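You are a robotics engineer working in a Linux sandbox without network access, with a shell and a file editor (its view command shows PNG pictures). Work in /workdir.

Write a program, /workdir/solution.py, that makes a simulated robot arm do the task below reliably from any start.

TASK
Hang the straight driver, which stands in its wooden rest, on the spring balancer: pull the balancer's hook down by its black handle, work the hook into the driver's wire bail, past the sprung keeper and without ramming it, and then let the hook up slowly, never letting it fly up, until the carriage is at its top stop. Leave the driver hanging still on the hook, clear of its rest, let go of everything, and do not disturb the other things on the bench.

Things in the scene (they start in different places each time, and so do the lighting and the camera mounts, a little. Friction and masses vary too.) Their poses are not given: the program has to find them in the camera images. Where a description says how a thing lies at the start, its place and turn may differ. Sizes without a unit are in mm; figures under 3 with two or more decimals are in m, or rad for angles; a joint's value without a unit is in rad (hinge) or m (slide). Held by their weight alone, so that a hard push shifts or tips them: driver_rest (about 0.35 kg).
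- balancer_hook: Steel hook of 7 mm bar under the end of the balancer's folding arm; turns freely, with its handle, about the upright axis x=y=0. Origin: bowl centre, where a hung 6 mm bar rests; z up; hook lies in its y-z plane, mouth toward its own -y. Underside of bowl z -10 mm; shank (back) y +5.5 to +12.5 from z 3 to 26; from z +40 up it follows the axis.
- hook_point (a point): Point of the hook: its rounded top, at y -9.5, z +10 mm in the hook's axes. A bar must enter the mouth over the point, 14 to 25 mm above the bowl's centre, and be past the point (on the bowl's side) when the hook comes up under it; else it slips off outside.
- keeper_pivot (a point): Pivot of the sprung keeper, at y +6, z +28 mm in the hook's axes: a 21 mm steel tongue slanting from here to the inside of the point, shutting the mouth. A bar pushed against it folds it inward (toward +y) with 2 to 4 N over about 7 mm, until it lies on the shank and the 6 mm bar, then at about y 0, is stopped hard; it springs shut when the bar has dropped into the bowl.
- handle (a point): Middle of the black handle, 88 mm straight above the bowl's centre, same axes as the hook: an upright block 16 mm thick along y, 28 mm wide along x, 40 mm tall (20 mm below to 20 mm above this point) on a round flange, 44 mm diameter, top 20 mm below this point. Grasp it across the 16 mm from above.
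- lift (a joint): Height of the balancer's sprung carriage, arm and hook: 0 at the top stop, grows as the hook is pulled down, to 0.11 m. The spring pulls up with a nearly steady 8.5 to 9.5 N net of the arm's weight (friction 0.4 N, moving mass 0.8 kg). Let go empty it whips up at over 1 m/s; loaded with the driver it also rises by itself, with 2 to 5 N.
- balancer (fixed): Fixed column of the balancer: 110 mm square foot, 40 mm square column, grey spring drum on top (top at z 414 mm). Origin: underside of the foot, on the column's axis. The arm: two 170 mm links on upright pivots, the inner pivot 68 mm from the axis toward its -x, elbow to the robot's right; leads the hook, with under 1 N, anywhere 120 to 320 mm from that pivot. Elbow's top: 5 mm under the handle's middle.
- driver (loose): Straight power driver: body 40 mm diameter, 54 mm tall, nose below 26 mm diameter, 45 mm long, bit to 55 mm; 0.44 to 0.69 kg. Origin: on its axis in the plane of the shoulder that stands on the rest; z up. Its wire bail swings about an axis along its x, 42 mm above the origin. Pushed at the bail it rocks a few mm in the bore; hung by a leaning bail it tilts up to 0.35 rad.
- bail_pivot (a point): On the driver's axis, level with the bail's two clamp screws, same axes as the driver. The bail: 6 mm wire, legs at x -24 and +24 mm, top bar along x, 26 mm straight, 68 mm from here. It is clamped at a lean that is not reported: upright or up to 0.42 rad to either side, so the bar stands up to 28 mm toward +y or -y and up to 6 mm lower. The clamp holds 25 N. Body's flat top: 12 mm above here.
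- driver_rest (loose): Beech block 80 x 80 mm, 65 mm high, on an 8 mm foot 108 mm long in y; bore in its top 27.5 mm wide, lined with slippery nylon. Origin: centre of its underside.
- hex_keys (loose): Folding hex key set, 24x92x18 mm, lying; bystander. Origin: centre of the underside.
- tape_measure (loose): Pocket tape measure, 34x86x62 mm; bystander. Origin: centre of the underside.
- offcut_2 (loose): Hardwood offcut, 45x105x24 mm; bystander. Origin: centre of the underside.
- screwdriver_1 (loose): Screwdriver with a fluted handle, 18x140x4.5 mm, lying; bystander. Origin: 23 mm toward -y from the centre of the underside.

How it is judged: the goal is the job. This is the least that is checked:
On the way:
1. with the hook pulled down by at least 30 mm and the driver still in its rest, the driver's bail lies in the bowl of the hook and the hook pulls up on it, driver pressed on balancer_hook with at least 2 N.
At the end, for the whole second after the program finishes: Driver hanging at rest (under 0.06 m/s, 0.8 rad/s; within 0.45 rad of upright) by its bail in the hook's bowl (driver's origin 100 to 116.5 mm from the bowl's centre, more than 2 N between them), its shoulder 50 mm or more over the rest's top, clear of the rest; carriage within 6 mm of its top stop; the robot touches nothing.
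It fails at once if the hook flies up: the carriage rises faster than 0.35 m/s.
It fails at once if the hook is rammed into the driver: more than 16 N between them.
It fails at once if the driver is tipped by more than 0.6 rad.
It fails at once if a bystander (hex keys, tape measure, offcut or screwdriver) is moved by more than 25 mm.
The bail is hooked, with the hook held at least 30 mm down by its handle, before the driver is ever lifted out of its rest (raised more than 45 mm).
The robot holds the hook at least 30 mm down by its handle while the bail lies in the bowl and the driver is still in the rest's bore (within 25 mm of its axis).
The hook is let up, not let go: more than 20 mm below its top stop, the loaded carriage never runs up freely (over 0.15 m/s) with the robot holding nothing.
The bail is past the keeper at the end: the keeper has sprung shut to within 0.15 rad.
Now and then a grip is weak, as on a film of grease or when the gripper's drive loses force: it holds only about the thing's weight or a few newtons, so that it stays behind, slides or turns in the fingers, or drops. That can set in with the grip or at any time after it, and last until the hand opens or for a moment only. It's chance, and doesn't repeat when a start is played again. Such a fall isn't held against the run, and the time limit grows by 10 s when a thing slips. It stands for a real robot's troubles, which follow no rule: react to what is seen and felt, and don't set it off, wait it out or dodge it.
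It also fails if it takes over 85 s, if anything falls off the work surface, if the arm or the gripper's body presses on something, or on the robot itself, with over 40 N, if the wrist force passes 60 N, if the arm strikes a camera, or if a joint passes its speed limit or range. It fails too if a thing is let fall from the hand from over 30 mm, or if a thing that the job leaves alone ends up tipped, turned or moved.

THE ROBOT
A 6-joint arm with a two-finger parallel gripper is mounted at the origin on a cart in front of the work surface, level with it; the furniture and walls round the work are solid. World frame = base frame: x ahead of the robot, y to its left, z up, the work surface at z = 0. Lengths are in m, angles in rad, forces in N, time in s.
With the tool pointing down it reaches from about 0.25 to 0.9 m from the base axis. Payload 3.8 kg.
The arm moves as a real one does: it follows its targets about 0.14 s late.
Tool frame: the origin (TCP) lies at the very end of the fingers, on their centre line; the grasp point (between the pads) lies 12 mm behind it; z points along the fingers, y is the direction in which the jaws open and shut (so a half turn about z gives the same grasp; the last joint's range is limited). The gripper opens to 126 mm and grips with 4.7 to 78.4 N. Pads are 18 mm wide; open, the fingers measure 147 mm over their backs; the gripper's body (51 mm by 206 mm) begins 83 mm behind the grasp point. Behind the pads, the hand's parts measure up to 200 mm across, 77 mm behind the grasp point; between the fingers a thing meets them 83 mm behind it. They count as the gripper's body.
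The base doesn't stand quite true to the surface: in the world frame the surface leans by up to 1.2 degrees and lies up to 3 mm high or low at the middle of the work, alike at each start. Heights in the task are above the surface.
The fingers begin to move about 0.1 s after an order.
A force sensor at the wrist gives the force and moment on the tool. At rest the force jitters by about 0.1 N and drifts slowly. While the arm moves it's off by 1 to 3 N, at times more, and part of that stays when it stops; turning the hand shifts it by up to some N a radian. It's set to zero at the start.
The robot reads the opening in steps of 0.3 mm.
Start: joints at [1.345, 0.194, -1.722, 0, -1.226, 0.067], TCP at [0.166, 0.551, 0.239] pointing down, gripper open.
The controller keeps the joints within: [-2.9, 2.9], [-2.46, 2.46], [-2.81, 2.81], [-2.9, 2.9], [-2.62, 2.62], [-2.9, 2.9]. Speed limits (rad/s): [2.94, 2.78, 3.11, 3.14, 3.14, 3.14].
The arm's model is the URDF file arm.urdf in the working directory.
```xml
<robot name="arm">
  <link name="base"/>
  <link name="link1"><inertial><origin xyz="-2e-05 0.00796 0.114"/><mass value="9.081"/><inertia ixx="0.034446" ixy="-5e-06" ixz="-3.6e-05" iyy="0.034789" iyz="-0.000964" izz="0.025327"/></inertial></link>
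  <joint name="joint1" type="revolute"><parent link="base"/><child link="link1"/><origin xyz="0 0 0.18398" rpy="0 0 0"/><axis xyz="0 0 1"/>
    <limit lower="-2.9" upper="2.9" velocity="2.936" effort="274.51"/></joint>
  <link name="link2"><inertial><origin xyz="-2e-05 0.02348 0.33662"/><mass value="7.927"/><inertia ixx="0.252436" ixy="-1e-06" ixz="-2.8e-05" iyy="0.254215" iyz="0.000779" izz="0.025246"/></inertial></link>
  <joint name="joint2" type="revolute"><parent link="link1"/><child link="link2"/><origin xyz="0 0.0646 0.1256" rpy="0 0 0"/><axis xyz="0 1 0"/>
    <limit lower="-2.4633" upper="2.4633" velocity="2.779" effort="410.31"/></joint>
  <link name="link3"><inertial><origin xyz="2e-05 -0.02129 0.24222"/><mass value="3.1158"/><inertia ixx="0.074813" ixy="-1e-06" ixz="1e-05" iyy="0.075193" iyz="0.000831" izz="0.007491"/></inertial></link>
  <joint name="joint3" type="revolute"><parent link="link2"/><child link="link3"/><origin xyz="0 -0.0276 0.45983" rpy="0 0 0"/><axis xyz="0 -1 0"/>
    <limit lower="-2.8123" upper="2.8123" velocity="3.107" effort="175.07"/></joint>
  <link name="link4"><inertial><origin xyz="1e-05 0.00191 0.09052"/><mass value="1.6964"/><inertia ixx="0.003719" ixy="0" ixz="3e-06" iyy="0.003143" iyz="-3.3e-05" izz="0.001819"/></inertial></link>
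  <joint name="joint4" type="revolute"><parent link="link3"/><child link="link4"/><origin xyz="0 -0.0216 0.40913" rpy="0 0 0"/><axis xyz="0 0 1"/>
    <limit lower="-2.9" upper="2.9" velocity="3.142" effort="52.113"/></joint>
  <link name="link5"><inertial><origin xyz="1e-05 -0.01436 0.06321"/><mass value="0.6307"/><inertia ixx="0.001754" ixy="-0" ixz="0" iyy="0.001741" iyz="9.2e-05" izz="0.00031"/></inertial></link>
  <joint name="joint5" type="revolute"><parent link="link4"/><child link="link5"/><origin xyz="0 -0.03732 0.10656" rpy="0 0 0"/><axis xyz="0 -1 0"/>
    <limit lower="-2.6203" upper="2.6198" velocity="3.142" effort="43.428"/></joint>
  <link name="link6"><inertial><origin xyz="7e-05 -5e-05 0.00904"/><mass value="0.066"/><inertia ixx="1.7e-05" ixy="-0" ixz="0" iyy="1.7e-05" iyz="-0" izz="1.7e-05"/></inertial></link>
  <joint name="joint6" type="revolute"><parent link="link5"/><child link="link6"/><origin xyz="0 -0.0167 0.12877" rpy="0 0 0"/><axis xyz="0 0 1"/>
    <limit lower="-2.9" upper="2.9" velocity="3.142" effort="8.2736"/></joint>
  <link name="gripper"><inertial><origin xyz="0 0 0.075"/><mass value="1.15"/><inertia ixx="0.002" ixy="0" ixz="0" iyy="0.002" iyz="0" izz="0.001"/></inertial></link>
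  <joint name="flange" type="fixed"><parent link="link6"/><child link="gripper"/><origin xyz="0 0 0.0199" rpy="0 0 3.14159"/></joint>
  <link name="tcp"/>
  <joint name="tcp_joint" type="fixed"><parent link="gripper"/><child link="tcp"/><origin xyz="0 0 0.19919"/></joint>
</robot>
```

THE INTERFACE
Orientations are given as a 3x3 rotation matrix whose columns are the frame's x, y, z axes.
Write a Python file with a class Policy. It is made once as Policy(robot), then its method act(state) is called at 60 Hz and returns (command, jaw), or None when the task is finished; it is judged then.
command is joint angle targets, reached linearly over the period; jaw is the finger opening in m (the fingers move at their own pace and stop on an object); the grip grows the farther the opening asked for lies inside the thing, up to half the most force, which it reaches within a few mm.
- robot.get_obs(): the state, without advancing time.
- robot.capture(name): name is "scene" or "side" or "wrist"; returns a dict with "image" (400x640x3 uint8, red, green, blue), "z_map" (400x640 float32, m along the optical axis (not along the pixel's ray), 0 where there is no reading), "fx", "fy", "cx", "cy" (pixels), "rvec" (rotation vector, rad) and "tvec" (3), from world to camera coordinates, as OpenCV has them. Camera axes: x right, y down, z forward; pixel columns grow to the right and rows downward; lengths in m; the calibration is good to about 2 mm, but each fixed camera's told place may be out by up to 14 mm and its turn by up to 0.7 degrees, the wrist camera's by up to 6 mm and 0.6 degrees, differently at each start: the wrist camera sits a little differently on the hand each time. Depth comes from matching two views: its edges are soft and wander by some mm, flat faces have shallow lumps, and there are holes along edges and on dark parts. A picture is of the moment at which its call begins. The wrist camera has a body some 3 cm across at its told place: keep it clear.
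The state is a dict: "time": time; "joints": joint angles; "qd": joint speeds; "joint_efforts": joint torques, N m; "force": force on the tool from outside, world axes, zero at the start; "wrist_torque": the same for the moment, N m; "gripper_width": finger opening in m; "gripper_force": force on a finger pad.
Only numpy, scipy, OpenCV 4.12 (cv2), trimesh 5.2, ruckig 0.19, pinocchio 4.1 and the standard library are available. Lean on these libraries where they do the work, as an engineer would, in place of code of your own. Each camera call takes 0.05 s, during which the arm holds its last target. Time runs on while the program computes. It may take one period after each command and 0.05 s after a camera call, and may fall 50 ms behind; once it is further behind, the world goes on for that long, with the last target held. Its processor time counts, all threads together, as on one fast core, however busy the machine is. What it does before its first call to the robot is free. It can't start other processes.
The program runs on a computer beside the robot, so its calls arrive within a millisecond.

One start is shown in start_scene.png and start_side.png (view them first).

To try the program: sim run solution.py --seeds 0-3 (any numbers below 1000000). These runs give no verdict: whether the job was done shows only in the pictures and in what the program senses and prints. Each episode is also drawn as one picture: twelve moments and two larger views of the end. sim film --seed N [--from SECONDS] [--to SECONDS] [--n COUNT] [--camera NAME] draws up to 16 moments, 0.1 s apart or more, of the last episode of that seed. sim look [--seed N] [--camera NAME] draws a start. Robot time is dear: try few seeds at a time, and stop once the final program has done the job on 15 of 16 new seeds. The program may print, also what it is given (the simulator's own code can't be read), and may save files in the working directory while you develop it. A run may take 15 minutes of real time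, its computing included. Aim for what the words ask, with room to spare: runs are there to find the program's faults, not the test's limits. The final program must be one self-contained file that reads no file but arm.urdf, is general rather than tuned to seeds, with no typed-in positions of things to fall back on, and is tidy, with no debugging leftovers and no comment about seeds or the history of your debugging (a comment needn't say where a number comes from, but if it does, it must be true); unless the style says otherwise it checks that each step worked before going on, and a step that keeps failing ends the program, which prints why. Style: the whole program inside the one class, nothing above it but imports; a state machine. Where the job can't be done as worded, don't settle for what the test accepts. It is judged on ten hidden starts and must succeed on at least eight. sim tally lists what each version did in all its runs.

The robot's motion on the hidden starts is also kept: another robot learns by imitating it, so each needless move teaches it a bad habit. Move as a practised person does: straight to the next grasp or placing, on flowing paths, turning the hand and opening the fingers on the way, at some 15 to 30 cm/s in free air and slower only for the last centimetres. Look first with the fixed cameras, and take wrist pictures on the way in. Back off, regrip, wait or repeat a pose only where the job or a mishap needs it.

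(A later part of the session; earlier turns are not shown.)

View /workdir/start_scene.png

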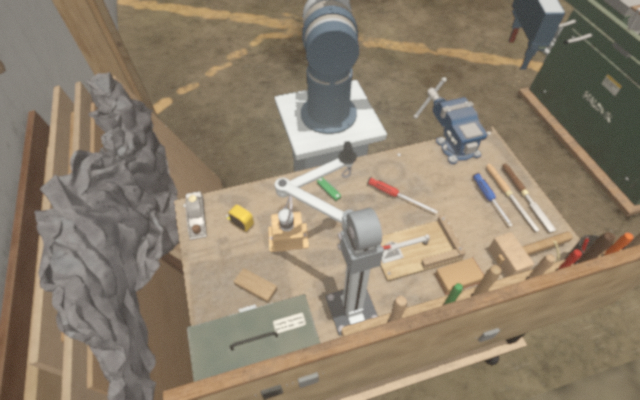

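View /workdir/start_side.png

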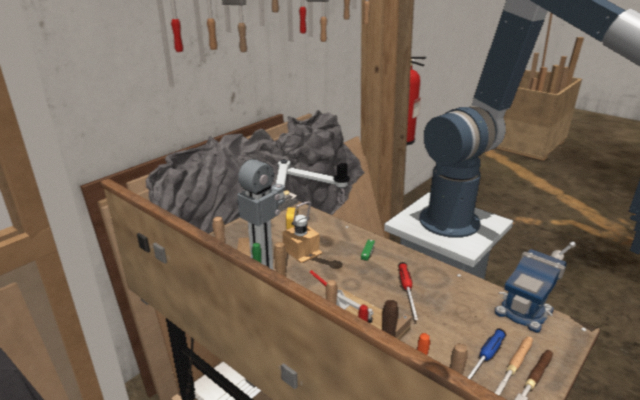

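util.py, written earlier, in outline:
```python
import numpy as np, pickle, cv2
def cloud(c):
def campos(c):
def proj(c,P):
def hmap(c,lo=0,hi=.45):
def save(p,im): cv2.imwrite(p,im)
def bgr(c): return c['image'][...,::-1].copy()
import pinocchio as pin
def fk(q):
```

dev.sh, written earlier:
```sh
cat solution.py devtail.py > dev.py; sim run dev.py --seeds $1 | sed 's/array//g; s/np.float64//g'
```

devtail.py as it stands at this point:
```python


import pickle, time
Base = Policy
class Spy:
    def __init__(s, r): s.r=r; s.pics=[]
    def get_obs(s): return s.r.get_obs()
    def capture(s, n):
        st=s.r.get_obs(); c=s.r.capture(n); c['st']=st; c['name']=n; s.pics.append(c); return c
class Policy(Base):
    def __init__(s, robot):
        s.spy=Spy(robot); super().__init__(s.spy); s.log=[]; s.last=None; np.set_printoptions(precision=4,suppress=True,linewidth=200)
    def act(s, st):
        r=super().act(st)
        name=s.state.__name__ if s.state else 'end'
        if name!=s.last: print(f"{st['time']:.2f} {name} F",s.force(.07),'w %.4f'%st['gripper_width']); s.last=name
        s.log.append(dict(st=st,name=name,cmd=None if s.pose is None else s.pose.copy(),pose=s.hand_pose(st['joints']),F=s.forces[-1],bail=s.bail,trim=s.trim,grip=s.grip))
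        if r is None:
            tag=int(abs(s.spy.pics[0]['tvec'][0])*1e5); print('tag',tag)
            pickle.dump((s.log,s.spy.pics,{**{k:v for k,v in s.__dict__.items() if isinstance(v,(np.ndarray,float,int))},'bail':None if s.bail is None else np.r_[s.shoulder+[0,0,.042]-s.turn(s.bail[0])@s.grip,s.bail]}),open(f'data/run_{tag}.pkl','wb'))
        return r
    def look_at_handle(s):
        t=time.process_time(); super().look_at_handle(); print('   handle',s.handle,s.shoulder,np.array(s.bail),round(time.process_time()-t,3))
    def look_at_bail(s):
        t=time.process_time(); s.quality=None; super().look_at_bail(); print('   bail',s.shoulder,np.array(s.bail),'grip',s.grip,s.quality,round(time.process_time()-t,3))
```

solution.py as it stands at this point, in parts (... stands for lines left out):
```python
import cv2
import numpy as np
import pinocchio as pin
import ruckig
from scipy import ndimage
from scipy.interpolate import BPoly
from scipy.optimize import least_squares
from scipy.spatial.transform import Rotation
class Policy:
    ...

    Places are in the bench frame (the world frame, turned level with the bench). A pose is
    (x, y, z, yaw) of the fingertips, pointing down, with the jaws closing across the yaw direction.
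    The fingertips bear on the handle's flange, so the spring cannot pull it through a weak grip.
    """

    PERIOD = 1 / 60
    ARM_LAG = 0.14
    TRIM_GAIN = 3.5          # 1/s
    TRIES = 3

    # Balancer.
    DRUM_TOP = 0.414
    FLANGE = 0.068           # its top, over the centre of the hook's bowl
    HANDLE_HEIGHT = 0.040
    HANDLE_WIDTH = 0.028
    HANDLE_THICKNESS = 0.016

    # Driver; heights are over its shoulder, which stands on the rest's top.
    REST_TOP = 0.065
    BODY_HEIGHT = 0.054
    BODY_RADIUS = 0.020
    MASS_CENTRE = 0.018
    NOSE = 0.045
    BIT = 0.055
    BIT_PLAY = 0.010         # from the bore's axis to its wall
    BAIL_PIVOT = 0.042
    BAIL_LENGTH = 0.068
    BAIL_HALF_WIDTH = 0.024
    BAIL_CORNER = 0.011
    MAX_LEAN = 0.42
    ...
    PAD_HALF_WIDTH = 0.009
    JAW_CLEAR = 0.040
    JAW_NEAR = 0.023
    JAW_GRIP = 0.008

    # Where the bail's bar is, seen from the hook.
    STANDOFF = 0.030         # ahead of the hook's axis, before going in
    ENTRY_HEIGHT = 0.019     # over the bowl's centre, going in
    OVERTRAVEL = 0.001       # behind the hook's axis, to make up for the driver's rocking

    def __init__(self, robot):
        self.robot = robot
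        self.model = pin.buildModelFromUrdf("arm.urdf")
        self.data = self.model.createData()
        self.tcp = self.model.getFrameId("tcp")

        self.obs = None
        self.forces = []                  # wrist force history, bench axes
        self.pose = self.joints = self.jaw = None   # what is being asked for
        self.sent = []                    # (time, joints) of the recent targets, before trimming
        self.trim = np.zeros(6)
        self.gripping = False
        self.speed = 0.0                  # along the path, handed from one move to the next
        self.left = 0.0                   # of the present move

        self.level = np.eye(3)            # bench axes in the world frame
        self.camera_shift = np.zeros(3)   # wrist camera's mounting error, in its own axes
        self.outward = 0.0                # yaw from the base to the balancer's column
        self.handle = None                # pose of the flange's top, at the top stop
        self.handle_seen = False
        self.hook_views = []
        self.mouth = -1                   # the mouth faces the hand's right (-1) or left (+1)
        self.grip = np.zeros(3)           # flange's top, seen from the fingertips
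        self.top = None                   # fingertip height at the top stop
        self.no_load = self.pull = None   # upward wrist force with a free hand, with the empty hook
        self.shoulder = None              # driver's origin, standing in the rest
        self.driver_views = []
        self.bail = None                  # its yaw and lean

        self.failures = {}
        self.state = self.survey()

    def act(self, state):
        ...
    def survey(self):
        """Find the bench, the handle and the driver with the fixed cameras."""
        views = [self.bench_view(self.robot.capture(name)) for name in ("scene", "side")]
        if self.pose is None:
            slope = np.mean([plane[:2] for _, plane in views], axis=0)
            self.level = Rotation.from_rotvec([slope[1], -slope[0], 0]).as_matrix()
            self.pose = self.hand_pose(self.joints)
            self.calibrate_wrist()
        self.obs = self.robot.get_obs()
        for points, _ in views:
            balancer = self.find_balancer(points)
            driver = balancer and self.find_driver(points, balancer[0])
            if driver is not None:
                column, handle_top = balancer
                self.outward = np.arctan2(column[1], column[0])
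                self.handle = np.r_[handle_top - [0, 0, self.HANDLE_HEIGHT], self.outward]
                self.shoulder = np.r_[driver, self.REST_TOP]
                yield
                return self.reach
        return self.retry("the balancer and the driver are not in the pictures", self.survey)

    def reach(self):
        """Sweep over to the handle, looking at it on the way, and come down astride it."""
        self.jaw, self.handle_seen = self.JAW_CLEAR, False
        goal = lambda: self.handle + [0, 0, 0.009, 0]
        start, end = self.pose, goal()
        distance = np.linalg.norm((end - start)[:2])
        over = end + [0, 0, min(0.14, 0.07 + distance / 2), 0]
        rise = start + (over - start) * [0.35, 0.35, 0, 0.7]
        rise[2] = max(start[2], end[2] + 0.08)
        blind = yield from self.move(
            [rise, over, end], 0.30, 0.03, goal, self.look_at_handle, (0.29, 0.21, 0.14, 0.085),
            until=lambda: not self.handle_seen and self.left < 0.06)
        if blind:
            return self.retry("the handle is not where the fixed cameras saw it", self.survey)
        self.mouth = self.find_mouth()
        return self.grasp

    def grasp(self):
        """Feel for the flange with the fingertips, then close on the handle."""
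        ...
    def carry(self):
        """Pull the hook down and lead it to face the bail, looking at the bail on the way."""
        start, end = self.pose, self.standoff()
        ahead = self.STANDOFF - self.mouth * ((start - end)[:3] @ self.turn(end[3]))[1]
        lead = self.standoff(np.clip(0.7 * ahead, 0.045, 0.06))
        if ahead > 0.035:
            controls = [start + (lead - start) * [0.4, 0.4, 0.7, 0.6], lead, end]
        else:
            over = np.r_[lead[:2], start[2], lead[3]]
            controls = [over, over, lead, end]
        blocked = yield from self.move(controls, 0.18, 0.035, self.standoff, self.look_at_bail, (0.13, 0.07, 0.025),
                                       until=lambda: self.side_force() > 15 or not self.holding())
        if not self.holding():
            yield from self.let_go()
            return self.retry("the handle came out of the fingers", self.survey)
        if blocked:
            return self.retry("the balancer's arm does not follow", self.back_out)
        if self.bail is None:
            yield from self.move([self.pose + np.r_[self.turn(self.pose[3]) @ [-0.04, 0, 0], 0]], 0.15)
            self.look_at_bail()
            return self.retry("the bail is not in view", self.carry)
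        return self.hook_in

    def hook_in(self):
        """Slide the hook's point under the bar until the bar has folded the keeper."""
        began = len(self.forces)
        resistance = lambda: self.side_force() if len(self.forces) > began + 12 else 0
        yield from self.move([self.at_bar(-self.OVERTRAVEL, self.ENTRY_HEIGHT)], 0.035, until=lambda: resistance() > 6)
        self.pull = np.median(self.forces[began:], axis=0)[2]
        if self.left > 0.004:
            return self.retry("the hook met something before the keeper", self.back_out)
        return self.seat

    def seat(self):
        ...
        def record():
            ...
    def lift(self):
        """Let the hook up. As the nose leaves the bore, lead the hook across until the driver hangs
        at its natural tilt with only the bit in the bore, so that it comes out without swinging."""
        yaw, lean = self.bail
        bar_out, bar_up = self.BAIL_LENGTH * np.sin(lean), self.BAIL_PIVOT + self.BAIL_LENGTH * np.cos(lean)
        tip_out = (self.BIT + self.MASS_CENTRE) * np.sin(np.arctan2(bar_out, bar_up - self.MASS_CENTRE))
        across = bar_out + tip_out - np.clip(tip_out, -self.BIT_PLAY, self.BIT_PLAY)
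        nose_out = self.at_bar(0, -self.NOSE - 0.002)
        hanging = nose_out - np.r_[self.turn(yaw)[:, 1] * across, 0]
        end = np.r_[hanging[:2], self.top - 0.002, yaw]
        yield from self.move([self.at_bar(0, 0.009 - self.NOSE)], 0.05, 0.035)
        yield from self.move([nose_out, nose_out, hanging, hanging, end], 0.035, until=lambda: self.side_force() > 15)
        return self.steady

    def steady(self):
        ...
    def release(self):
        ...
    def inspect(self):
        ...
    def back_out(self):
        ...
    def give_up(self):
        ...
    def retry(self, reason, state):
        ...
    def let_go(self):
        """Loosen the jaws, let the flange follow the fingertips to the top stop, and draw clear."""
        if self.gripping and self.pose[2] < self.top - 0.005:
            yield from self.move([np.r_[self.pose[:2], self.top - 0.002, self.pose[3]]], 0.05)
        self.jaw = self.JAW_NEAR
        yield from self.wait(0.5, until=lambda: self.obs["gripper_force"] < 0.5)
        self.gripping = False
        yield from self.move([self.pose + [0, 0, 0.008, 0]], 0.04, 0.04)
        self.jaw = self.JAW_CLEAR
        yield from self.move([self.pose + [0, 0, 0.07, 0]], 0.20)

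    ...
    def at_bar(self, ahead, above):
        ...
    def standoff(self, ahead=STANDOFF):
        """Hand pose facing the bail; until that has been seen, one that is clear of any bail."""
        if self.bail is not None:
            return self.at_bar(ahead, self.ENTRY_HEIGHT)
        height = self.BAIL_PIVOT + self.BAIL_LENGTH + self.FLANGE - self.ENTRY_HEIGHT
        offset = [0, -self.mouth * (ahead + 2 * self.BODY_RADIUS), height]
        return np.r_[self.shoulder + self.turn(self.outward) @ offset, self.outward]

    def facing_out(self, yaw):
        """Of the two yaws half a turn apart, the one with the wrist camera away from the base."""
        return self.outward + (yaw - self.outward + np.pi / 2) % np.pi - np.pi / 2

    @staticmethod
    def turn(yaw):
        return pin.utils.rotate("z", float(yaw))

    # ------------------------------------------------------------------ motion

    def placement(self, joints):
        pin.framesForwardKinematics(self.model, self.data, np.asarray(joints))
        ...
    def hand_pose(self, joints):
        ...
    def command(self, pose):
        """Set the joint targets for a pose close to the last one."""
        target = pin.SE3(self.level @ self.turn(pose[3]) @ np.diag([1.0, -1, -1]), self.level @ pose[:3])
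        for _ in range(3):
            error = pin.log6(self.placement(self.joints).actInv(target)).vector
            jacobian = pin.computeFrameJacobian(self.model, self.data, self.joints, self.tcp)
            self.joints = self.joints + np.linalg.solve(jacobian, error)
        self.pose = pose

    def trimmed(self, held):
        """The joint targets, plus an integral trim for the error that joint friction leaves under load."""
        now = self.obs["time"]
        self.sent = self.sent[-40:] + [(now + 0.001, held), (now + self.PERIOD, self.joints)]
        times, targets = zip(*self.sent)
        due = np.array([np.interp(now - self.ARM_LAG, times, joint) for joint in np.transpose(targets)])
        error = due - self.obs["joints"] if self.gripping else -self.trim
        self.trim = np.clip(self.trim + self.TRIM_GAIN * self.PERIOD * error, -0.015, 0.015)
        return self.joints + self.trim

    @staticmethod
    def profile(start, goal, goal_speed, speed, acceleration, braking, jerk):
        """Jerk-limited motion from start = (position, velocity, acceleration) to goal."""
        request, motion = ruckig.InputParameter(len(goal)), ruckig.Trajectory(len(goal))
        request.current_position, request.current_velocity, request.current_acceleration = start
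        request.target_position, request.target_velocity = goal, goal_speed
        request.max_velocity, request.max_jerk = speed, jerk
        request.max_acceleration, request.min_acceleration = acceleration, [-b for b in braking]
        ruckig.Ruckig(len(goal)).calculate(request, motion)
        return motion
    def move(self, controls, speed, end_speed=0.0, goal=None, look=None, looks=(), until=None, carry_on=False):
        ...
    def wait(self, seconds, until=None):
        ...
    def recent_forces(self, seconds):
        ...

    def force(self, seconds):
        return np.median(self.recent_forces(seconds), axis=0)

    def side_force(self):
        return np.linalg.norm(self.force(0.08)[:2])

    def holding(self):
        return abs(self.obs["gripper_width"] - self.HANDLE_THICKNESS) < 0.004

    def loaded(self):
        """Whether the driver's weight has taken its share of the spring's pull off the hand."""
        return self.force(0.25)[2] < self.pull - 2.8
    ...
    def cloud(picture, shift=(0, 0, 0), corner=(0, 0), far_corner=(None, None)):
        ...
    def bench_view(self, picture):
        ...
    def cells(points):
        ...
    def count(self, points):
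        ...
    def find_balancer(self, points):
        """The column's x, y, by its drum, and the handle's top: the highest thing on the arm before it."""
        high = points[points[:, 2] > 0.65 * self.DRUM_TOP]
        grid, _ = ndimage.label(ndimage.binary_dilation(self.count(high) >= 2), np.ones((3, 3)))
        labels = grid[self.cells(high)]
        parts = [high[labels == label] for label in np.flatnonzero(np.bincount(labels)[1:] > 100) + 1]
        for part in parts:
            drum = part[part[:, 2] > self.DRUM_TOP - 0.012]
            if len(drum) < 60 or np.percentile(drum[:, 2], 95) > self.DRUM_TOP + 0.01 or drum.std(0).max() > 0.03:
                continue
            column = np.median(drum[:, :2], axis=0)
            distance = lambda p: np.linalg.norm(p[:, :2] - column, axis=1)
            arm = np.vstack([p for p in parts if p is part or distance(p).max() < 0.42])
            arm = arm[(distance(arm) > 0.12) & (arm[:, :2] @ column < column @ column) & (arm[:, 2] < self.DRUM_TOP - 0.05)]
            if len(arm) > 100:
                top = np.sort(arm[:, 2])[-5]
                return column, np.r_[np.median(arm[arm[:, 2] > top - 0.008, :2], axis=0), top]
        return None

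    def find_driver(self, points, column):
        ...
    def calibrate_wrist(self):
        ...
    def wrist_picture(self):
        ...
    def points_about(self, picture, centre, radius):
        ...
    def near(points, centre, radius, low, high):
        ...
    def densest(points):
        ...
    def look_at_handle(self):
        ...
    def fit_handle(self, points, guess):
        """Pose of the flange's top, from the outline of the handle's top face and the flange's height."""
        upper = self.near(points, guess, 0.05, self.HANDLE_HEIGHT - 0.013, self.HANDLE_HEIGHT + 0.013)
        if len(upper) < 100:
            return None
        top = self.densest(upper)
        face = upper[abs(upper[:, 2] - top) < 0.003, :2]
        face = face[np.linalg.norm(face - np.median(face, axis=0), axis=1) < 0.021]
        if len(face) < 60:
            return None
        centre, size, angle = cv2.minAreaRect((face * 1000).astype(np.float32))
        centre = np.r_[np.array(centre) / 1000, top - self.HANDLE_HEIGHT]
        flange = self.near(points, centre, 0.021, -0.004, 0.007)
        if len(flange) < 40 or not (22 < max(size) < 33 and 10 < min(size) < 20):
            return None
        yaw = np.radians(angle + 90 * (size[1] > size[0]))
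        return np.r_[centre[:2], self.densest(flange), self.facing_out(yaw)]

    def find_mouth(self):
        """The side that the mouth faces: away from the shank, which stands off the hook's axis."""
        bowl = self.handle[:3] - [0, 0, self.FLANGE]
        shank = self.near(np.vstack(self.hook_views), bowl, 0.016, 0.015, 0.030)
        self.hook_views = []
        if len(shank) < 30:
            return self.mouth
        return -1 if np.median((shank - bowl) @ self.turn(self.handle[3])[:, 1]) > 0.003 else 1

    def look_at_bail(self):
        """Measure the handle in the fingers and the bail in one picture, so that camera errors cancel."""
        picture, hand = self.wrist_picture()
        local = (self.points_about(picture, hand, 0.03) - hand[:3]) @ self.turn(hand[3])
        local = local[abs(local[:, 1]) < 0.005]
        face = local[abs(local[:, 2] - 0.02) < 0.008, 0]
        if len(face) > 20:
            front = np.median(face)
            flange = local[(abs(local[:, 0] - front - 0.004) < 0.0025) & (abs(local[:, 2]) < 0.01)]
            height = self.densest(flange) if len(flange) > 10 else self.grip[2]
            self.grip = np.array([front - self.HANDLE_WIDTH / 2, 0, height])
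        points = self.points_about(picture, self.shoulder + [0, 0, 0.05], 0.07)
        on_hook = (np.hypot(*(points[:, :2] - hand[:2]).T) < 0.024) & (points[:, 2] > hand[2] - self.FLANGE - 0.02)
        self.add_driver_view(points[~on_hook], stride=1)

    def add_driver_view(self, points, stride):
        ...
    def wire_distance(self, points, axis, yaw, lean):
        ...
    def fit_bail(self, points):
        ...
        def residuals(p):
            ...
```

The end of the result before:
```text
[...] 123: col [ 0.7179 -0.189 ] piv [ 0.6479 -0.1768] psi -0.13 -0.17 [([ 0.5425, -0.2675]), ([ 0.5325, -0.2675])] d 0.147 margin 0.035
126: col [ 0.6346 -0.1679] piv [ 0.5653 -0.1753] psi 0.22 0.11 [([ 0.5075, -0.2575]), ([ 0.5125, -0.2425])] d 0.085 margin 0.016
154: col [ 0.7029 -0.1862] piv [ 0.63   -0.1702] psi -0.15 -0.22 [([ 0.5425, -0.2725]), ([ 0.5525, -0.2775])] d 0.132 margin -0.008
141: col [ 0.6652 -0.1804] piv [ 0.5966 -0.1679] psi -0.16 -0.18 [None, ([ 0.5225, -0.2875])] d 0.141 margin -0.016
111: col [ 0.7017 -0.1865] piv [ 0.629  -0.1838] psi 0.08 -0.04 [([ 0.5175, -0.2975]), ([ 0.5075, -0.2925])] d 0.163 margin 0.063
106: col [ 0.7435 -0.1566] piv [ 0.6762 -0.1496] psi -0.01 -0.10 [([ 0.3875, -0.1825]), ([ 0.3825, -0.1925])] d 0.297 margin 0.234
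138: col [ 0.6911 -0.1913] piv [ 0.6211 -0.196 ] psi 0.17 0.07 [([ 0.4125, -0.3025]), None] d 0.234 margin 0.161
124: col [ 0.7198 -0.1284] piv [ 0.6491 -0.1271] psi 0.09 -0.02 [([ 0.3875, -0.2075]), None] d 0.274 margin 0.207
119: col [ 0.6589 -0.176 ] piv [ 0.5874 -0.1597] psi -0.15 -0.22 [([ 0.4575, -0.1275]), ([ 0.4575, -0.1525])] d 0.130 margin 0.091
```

```bash
cd /workdir; cat solution.py devtail.py > dev.py; cat >> dev.py <<'E'
    def carry(s):
        piv=np.array([.623,-.137]); u=s.pose[:2]-piv; u/=np.linalg.norm(u)
        yield from s.move([np.r_[piv+u*.105,s.pose[2]-.005,-.2]],.1,.01)
        r=yield from s.move([np.r_[piv+u*.045,s.pose[2:]]],.02,until=lambda:s.side_force()>6)
        print('stopped',r,np.linalg.norm(s.hand_pose(s.obs['joints'])[:2]-piv),s.force(.05))
        s.wrist_picture()
        yield from s.move([np.r_[piv+u*.1,s.pose[2:]]],.1)
        return None
E
sim run dev.py --seeds 0 | tail -6; python - <<'E'
from util import *
import util
from solution import Policy
from scipy.signal import lfilter
log,pics,v=pickle.load(open('data/run_1013.pkl','rb'))
save('pics/a.png',bgr(pics[-1]))
for tag in(3020,1262,932):
  log,pics,v=pickle.load(open(f'data/run_{tag}.pkl','rb'))
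  p=Policy(None);p.level=v['level'];p.joints=log[0]['st']['joints'].copy()
  t=np.array([l['st']['time'] for l in log]);Q=np.array([l['st']['joints'] for l in log]);Qd=np.array([l['st']['qd'] for l in log]);E=np.array([l['st']['joint_efforts'] for l in log])
  C=[]
  for l in log: p.command(l['cmd']);C.append(p.joints+l['trim'])
  C=np.array(C);G=np.array([pin.computeGeneralizedGravity(util._m,util._D,q).copy() for q in Q]);nm=np.array([l['name'] for l in log])
  for j in range(3):
    best=[]
    for d in np.arange(0,.1,.008):
      for tau in(.001,.01,.02,.04,.06):
        tt=np.arange(0,t[-1],.002);a=np.exp(-.002/tau);r=np.interp(tt-d-1/60,t,C[:,j]);r=lfilter([1-a],[1,-a],r-r[0])+r[0];rd=np.interp(t,tt,np.gradient(r,tt));r=np.interp(t,tt,r)
        e=r-Q[:,j];I=np.cumsum(e)/60;s=(t>t[nm=='lift'][0]+.1)&(t<t[nm=='release'][0])
        A=np.c_[e,I,Qd[:,j],rd,np.ones(len(t))][s];k,res=np.linalg.lstsq(A,(E-G)[s,j],rcond=None)[:2];best.append((np.sqrt(res[0]/s.sum()),d,tau,k))
    b=min(best,key=lambda x:x[0]);f=(E-G)[:,j]
    print(tag,j,np.round(b[:3],3),b[3].round(0),'fric',[np.median(f[(sg*Qd[:,j]>.01)&(sg*Qd[:,j]<.07)&(t>8)]).round(1) for sg in(1,-1)])
E
```

View /workdir/pics/a.png

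```text
    4.27 carry F [ 1.4197 -2.8742  9.026 ] w 0.0182
    stopped False 0.04596560492397005 [ 0.4485 -0.2229  8.5854]
    9.87 end F [ 0.753  -1.3949  8.3255] w 0.0158
    tag 1013
seed 0 drawn, picture: /workdir/pics/film_42_0.png
1 run
3020 0 [0.937 0.08  0.06 ] [ 3757. 15332.  -344.   412.   353.] fric [np.float64(16.8), np.float64(-16.0)]
3020 1 [0.883 0.08  0.06 ] [ 5736. 22849.  -424.   497.  -449.] fric [np.float64(27.6), np.float64(-25.9)]
3020 2 [0.303 0.072 0.06 ] [2306. 9998. -146.  151. -215.] fric [np.float64(9.6), np.float64(-11.4)]
1262 0 [0.399 0.072 0.06 ] [ 3873. 15538.  -342.   354.   535.] fric [np.float64(17.1), np.float64(-16.4)]
1262 1 [0.468 0.072 0.06 ] [ 5517. 23864.  -422.   443.  -279.] fric [np.float64(28.3), np.float64(-26.6)]
1262 2 [0.284 0.072 0.06 ] [2358. 9715. -145.  157. -164.] fric [np.float64(9.5), np.float64(-12.1)]
932 0 [0.331 0.072 0.06 ] [ 3903. 15263.  -355.   361.   529.] fric [np.float64(16.9), np.float64(-15.6)]
932 1 [0.611 0.072 0.06 ] [ 5641. 23043.  -452.   470.   -57.] fric [np.float64(24.6), np.float64(-25.1)]
932 2 [0.277 0.072 0.06 ] [2321. 9691. -124.  143.  -24.] fric [np.float64(9.7), np.float64(-11.9)]
```

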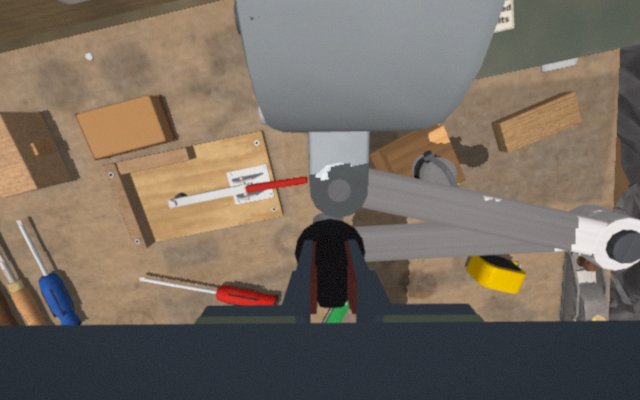

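```bash
cd /workdir; python - <<'E'
s=open('solution.py').read()
def rep(a,b,n=1):
    global s
    assert s.count(a)==n,(a,s.count(a)); s=s.replace(a,b)
def between(a,b,new):
    global s
    i=s.index(a); j=s.index(b,i); s=s[:i]+new+s[j:]
rep('''    ARM_LAG = 0.14
    TRIM_GAIN = 3.5          # 1/s
    TRIES = 3
''','''    TRIES = 3

    # Joint servos.
    ARM_LAG = 0.14
    FRICTION = 0.004         # rad of target error that it takes to overcome a joint's friction
    SERVO_RATE = 4.0         # 1/s, of the servos' integral action, which stops while the hand is loaded
''')
rep('''    DRUM_TOP = 0.414
''','''    DRUM_TOP = 0.414
    PIVOT_OFFSET = 0.068
    LINK = 0.170
    LONGEST_REACH = 0.329    # the elbow's stop
    SHOULDER_STOP = 2.2      # rad, of the inner link, to the robot's right
''')
rep('''to make up for the driver's rocking
''','''to make up for the driver's rocking
    MAX_SLIDE = 0.013        # off the bar's middle, where the balancer's arm reaches no farther
''')
rep('''        self.trim = np.zeros(6)
''','''        self.trim = np.zeros(6)
        self.friction = np.zeros(6)       # share of each joint's friction that is met, -1 to 1
        self.pitch = self.wanted_pitch = 0.0   # the hand leans back to keep its camera off the drum
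        self.slide = 0.0                  # given way along the hand's x axis, at a stop of the balancer's arm
''')
rep('''        self.handle = None  ''','''        self.balancer = None              # x, y of the arm's inner pivot from the driver, and its yaw
        self.handle = None  ''')
between('''                column, handle_top = balancer''','''                self.handle = np.r_''','''                column, yaw, handle_top = balancer
                self.outward = np.arctan2(column[1], column[0])
                self.balancer = column - self.PIVOT_OFFSET * self.turn(yaw)[:2, 0] - driver, yaw
                self.wanted_pitch = np.interp(np.linalg.norm(column - driver), [0.15, 0.19], [0.15, 0])
''')
rep('''        self.mouth = self.find_mouth()
''','''        self.mouth = self.find_mouth()
        if self.shortfall() > self.MAX_SLIDE + 0.012:
            print("Giving up: the balancer's arm cannot bring the hook to where the driver stands")
            return self.give_up
''')
between('''        blocked = yield from self.move(controls''','''        if self.bail is None:
            yield from''','''        speed = 0.18 if self.shortfall() < -0.02 else 0.08
        yield from self.move(controls, speed, 0.035, self.standoff, self.look_at_bail, (0.13, 0.07, 0.025),
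                             until=lambda: self.at_stop() or not self.holding())
        if not self.holding():
            yield from self.let_go()
            return self.retry("the handle came out of the fingers", self.survey)
        if self.at_stop():
            print("Giving up: the balancer's arm is at its stop short of the driver")
            return self.give_up
''')
between('''        resistance = lambda''','''    def seat''','''        ahead = self.mouth * self.turn(self.bail[0])[:, 1]
        blocked = lambda: self.at_stop() or (self.force(0.15) @ ahead < -6 and not self.slide)
        yield from self.move([self.at_bar(-self.OVERTRAVEL, self.ENTRY_HEIGHT)], 0.035, until=blocked)
        self.pull = np.median(self.forces[began:], axis=0)[2]
        if self.left > 0.003:
            return self.retry("the hook was stopped before the keeper had folded", self.back_out)
        return self.seat

''')
rep("self.top - 0.002","self.top - 0.003",2)
rep("until=lambda: self.side_force() > 15)\n        return self.steady","until=lambda: self.side_force() > 20)\n        return self.steady")
rep('''        """Loosen the jaws, let the flange follow the fingertips to the top stop, and draw clear."""
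''','''        """Loosen the jaws, let the flange follow the fingertips to the top stop, and draw clear."""
        if self.side_force() > 8:
            yield from self.move([self.pose + np.r_[0.0004 * self.force(0.05)[:2], 0, 0]], 0.08)
''')
rep('''    def facing_out(''','''    def shortfall(self):
        """Roughly how far the bail's bar lies beyond the stops of the balancer's arm; negative if within."""
        pivot, yaw = self.balancer
        elbow = pivot - self.LINK * self.turn(yaw + self.SHOULDER_STOP)[:2, 0]
        if self.bail is None:
            bars = np.outer([-1, 1], self.turn(self.outward)[:2, 1]) * self.BAIL_LENGTH * np.sin(self.MAX_LEAN)
        else:
            bars = [self.turn(self.bail[0])[:2, 1] * self.BAIL_LENGTH * np.sin(self.bail[1])]
        return min(max(np.linalg.norm(bar - pivot) - self.LONGEST_REACH, self.LINK - np.linalg.norm(bar - elbow))
                   for bar in bars)

    def facing_out(''')
between('''        """Set the joint targets for a pose''','''        for _ in range(3):''','''        """Set the joint targets for a pose close to the last one, giving way to a stop along the hand's x axis."""
        axes = self.turn(pose[3])
        if self.gripping:
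            push = self.force(0.05) @ axes[:, 0]
            self.slide += np.clip(0.005 * (push - np.clip(push, -4.5, 4.5)), -0.05, 0.05) * self.PERIOD
        self.pitch += np.clip(self.wanted_pitch - self.pitch, -0.001, 0.001)
        rotation = axes @ pin.utils.rotate("y", float(-self.pitch)) @ np.diag([1.0, -1, -1])
        target = pin.SE3(self.level @ rotation, self.level @ (pose[:3] + self.slide * axes[:, 0]))
''')
between('''    def trimmed''','''    @staticmethod
    def profile''','''    def trimmed(self, held):
        """The joint targets, trimmed for friction: a step when a joint reverses, and integral action
        of our own while the hand's load has stopped that of the servos."""
        now = self.obs["time"]
        self.sent = self.sent[-40:] + [(now + 0.001, held), (now + self.PERIOD, self.joints)]
        times, targets = zip(*self.sent)
        due = np.array([np.interp(now - self.ARM_LAG, times, joint) for joint in np.transpose(targets)])
        loaded = self.gripping and self.force(0.05)[2] > 5
        friction = np.clip(self.friction + (self.joints - held) / 0.0004, -1, 1)
        self.trim += self.FRICTION * (friction - self.friction)
        self.trim += self.SERVO_RATE * self.PERIOD * (0.75 * (due - self.obs["joints"]) if loaded else -self.trim)
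        self.trim, self.friction = np.clip(self.trim, -0.015, 0.015), friction
        return self.joints + self.trim

''')
rep('''    def holding(self):''','''    def at_stop(self):
        return self.side_force() > 20 or abs(self.slide) > self.MAX_SLIDE

    def holding(self):''')
rep('''        """The column's x, y, by its drum, and the handle's top: the highest thing on the arm before it."""''','''        """The column's x, y, by its drum; its yaw, by the carriage's faces; and the handle's top,
        the highest thing on the arm before it."""''')
rep('''                return column, np.r_[np.median(arm[arm[:, 2] > top - 0.008, :2], axis=0), top]''','''                carriage = part[(distance(part) < 0.06) & (part[:, 2] < top)]
                flatness = lambda yaw: sum((np.unique(side // 0.002, return_counts=True)[1] ** 2).sum()
                                           for side in (carriage @ self.turn(yaw))[:, :2].T)
                yaw = max(np.arctan2(column[1], column[0]) + np.arange(-0.78, 0.78, 0.02), key=flatness)
                return column, yaw, np.r_[np.median(arm[arm[:, 2] > top - 0.008, :2], axis=0), top]''')
between('''        """Pose of the flange's top, from the outline''','''        upper = self.near(points, guess''','''        """Pose of the flange's top, from the outline of the handle's top face."""
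''')
between('''        centre = np.r_[np.array(centre) / 1000''','''    def find_mouth''','''        if not (22 < max(size) < 33 and 10 < min(size) < 20):
            return None
        yaw = np.radians(angle + 90 * (size[1] > size[0]))
        return np.r_[np.array(centre) / 1000, top - self.HANDLE_HEIGHT, self.facing_out(yaw)]

''')
between('''        local = (self.points_about(picture, hand, 0.03)''','''        points = self.points_about(picture, self.shoulder + [0, 0, 0.05], 0.07)''','''        local = (self.points_about(picture, hand[:3] + [0, 0, 0.025], 0.03) - hand[:3]) @ self.turn(hand[3])
        local = local[(abs(local[:, 1]) < 0.005) & (abs(local[:, 0]) < 0.03)]
        front, top = local[abs(local[:, 2] - 0.02) < 0.008], local[abs(local[:, 2] - self.HANDLE_HEIGHT) < 0.01]
        if len(front) > 15 and len(top) > 30:
            self.grip = np.array([np.median(front[:, 0]) - self.HANDLE_WIDTH / 2, 0, self.densest(top) - self.HANDLE_HEIGHT])
''')
open('solution.py','w').write(s)
s=open('devtail.py').read()
s=s.replace("'w %.4f'%st['gripper_width']","'w %.4f slide %.4f'%(st['gripper_width'],s.slide),'' if s.balancer is None or name!='grasp' else 'short %.3f pitch %.2f'%(s.shortfall(),s.pitch)")
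s=s.replace("            tag=int","            s.robot.capture('scene'); s.robot.capture('side')\n            tag=int")
s=s.replace("super().look_at_handle(); print(","super().look_at_handle(); VERB and print(").replace("Base = Policy","Base = Policy; VERB=0")
open('devtail.py','w').write(s)
E
bash dev.sh 1,132,154,147
```

```text
seed 1: ran (14.55 s)
  peaks (forces smoothed over 0.04 s; joint_speed as a share of its limit): {'wrist_N': 9.95, 'joint_speed': 0.35}
  printed:
    0.00 survey F [0. 0. 0.] w 0.1260 slide 0.0000 
    0.17 reach F [-0.017   0.1057  0.0129] w 0.1260 slide 0.0000 
    3.75 grasp F [-0.3108  0.1618 -0.7038] w 0.0399 slide 0.0000 short -0.096 pitch 0.00
    4.38 carry F [-0.0396 -1.2705  9.1845] w 0.0182 slide 0.0000 
       bail [ 0.4544 -0.3541  0.0625] [0.1998 0.2905] grip [-0.0011  0.      0.0017] (260, 189, np.int64(119), 160) 0.025
       bail [ 0.4544 -0.3551  0.0628] [0.1778 0.3001] grip [-0.001   0.      0.0017] (353, 267, np.int64(144), 172) 0.024
       bail [ 0.4544 -0.3552  0.0628] [0.1803 0.2956] grip [-0.001   0.      0.0018] (396, 319, np.int64(170), 187) 0.027
    5.93 hook_in F [-1.1417  0.3666  9.0956] w 0.0158 slide 0.0000 
    6.95 seat F [-1.2864  1.3391  8.7491] w 0.0158 slide 0.0000 
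    7.93 lift F [-1.1242 -1.119   2.8216] w 0.0158 slide 0.0000 
    9.65 steady F [-0.9287  0.0298  2.7739] w 0.0158 slide 0.0000 
    11.65 release F [-0.3422  0.164   2.1888] w 0.0158 slide 0.0000 
    13.08 inspect F [-0.8395  0.1113  0.451 ] w 0.0399 slide 0.0000 
    13.15 end F [-0.7506  0.1877  0.2729] w 0.0399 slide 0.0000 
    tag 3020
seed 132: ran (15.5 s)
  peaks (forces smoothed over 0.04 s; joint_speed as a share of its limit): {'wrist_N': 9.74, 'joint_speed': 0.43}
  printed:
    0.00 survey F [0. 0. 0.] w 0.1260 slide 0.0000 
    0.17 reach F [ 0.0273 -0.0338  0.0055] w 0.1260 slide 0.0000 
    3.75 grasp F [-0.5524 -0.3927 -0.5404] w 0.0399 slide 0.0000 short -0.005 pitch 0.15
    4.38 carry F [ 0.2693 -1.2485  9.0456] w 0.0182 slide 0.0000 
       bail [ 0.5627 -0.2021  0.0634] [ 0.4635 -0.256 ] grip [-0.0003  0.      0.0016] (377, 269, np.int64(99), 183) 0.028
       bail [ 0.5629 -0.2024  0.0636] [ 0.4618 -0.2558] grip [-0.0004  0.      0.0011] (366, 272, np.int64(101), 187) 0.032
       bail [ 0.563  -0.2028  0.0637] [ 0.4653 -0.2492] grip [-0.0002  0.      0.0009] (372, 289, np.int64(110), 190) 0.035
    6.67 hook_in F [-1.1515  0.6054  9.2329] w 0.0158 slide 0.0000 
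    7.68 seat F [-0.8582  0.8234  8.9014] w 0.0158 slide 0.0000 
    8.67 lift F [-0.616   0.037   3.4493] w 0.0158 slide 0.0000 
    10.22 steady F [ 0.1339 -0.4224  3.0281] w 0.0158 slide 0.0000 
    12.22 release F [-0.2414  0.1998  2.7499] w 0.0158 slide 0.0000 
    14.03 inspect F [-0.0356  0.1138  0.011 ] w 0.0399 slide 0.0000 
    14.10 end F [-0.0356  0.1138  0.0783] w 0.0399 slide 0.0000 
    tag 2265
seed 154: ran (15.8 s)
  peaks (forces smoothed over 0.04 s; joint_speed as a share of its limit): {'wrist_N': 12.28, 'joint_speed': 0.29}
  printed:
    0.00 survey F [0. 0. 0.] w 0.1260 slide 0.0000 
    0.17 reach F [-0.0378 -0.0157 -0.0121] w 0.1260 slide 0.0000 
    3.72 grasp F [ 0.0802  0.5296 -0.3396] w 0.0399 slide 0.0000 short -0.002 pitch 0.05
    4.28 carry F [-0.483   1.2872  8.6294] w 0.0182 slide 0.0000 
       bail [ 0.5542 -0.2716  0.0573] [-0.1967 -0.276 ] grip [-0.0013  0.     -0.0009] (330, 235, np.int64(88), 199) 0.036
       bail [ 0.5536 -0.2721  0.0574] [-0.1905 -0.2633] grip [-0.0013  0.     -0.0011] (350, 256, np.int64(97), 184) 0.026
       bail [ 0.5535 -0.2722  0.0572] [-0.1958 -0.267 ] grip [-0.0012  0.     -0.0012] (352, 270, np.int64(106), 190) 0.029
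    6.87 hook_in F [-0.6888  0.845   9.4533] w 0.0158 slide 0.0000 
    7.88 seat F [-1.0074  1.3368  8.7722] w 0.0158 slide -0.0038 
    8.87 lift F [-1.3831  0.3471  4.3822] w 0.0158 slide -0.0038 
    10.52 steady F [-1.3715  0.5556  3.4841] w 0.0158 slide -0.0038 
    12.52 release F [-0.2456  0.4588  3.5149] w 0.0158 slide -0.0038 
    14.33 inspect F [-0.5022  0.5241  0.4945] w 0.0399 slide -0.0038 
    14.40 end F [-0.4173  0.5241  0.4657] w 0.0399 slide -0.0038 
    tag 14
seed 147: ran (13.33 s)
  peaks (forces smoothed over 0.04 s; joint_speed as a share of its limit): {'wrist_N': 30.21, 'joint_speed': 0.28}
  printed:
    0.00 survey F [0. 0. 0.] w 0.1260 slide 0.0000 
    0.17 reach F [-0.0973  0.0443 -0.0906] w 0.1260 slide 0.0000 
    Trying again: the handle is not where the fixed cameras saw it
    Trying again: the balancer and the driver are not in the pictures
    3.25 survey F [ 0.2476  0.1133 -0.212 ] w 0.0399 slide 0.0000 
    3.47 reach F [-0.619   0.1133 -0.3222] w 0.0399 slide 0.0000 
    4.50 grasp F [-0.2706 -0.0938  0.4342] w 0.0399 slide 0.0000 short 0.019 pitch 0.00
    4.93 carry F [-0.8271 -0.7642  9.3189] w 0.0182 slide 0.0000 
       bail [ 0.6125 -0.3725  0.065 ] [0.0166 0.2503] grip [-0.0007  0.     -0.0053] None 0.013
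       bail [ 0.5943 -0.3854  0.0515] [-0.0279  0.2739] grip [-0.0009  0.     -0.0055] (306, 242, np.int64(109), 177) 0.032
       bail [ 0.594  -0.3847  0.0497] [-0.0337  0.2544] grip [-0.0012  0.     -0.0054] (380, 302, np.int64(152), 192) 0.03
    Giving up: the balancer's arm is at its stop short of the driver
    7.83 give_up F [-21.0728   1.6598   9.3156] w 0.0158 slide -0.0025 
    11.93 end F [-0.549   0.0786  0.3681] w 0.0399 slide -0.0168 
    tag 532
seed 1 drawn, picture: /workdir/pics/film_46_1.png
seed 132 drawn, picture: /workdir/pics/film_46_132.png
seed 147 drawn, picture: /workdir/pics/film_46_147.png
seed 154 drawn, picture: /workdir/pics/film_46_154.png
4 run
```

```bash
cd /workdir; python plot.py 3020 2265 14; python - <<'E'
from util import *
from solution import Policy
log,pics,v=pickle.load(open('data/run_532.pkl','rb'))
w=[c for c in pics if c['name']=='wrist'][1:5]
save('pics/b.png',np.vstack([np.hstack([f(c)[:300,200:] for c in w]) for f in(bgr,lambda c:hmap(c,0.2,.36))]))
p=Policy(None);p.level=v['level'];p.camera_shift=v['camera_shift']
P,_=p.bench_view(pics[0]);b=p.find_balancer(P);print(b,v['level'],v['camera_shift'],v['handle'],v['top'])
for c in w:
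    g=b[2]-[0,0,.04];P=p.points_about(c,g,.07);U=p.near(P,g,.05,.015,.06);print(len(U),len(U) and p.densest(U))
E
```

View /workdir/pics/a.png

View /workdir/pics/b.png

```text
(array([ 0.7157, -0.2038]), np.float64(0.0025703827230261767), array([ 0.4797, -0.1673,  0.3412])) [[ 0.9999  0.     -0.0151]
 [ 0.      1.      0.0028]
 [ 0.0151 -0.0028  0.9999]] [-0.003   0.0001  0.    ] [ 0.4812 -0.1492  0.2874 -0.2971] 0.2925557018961857
0 0
942 0.32648829939258595
803 0.3268630552622961
709 0.32715320832636235
```

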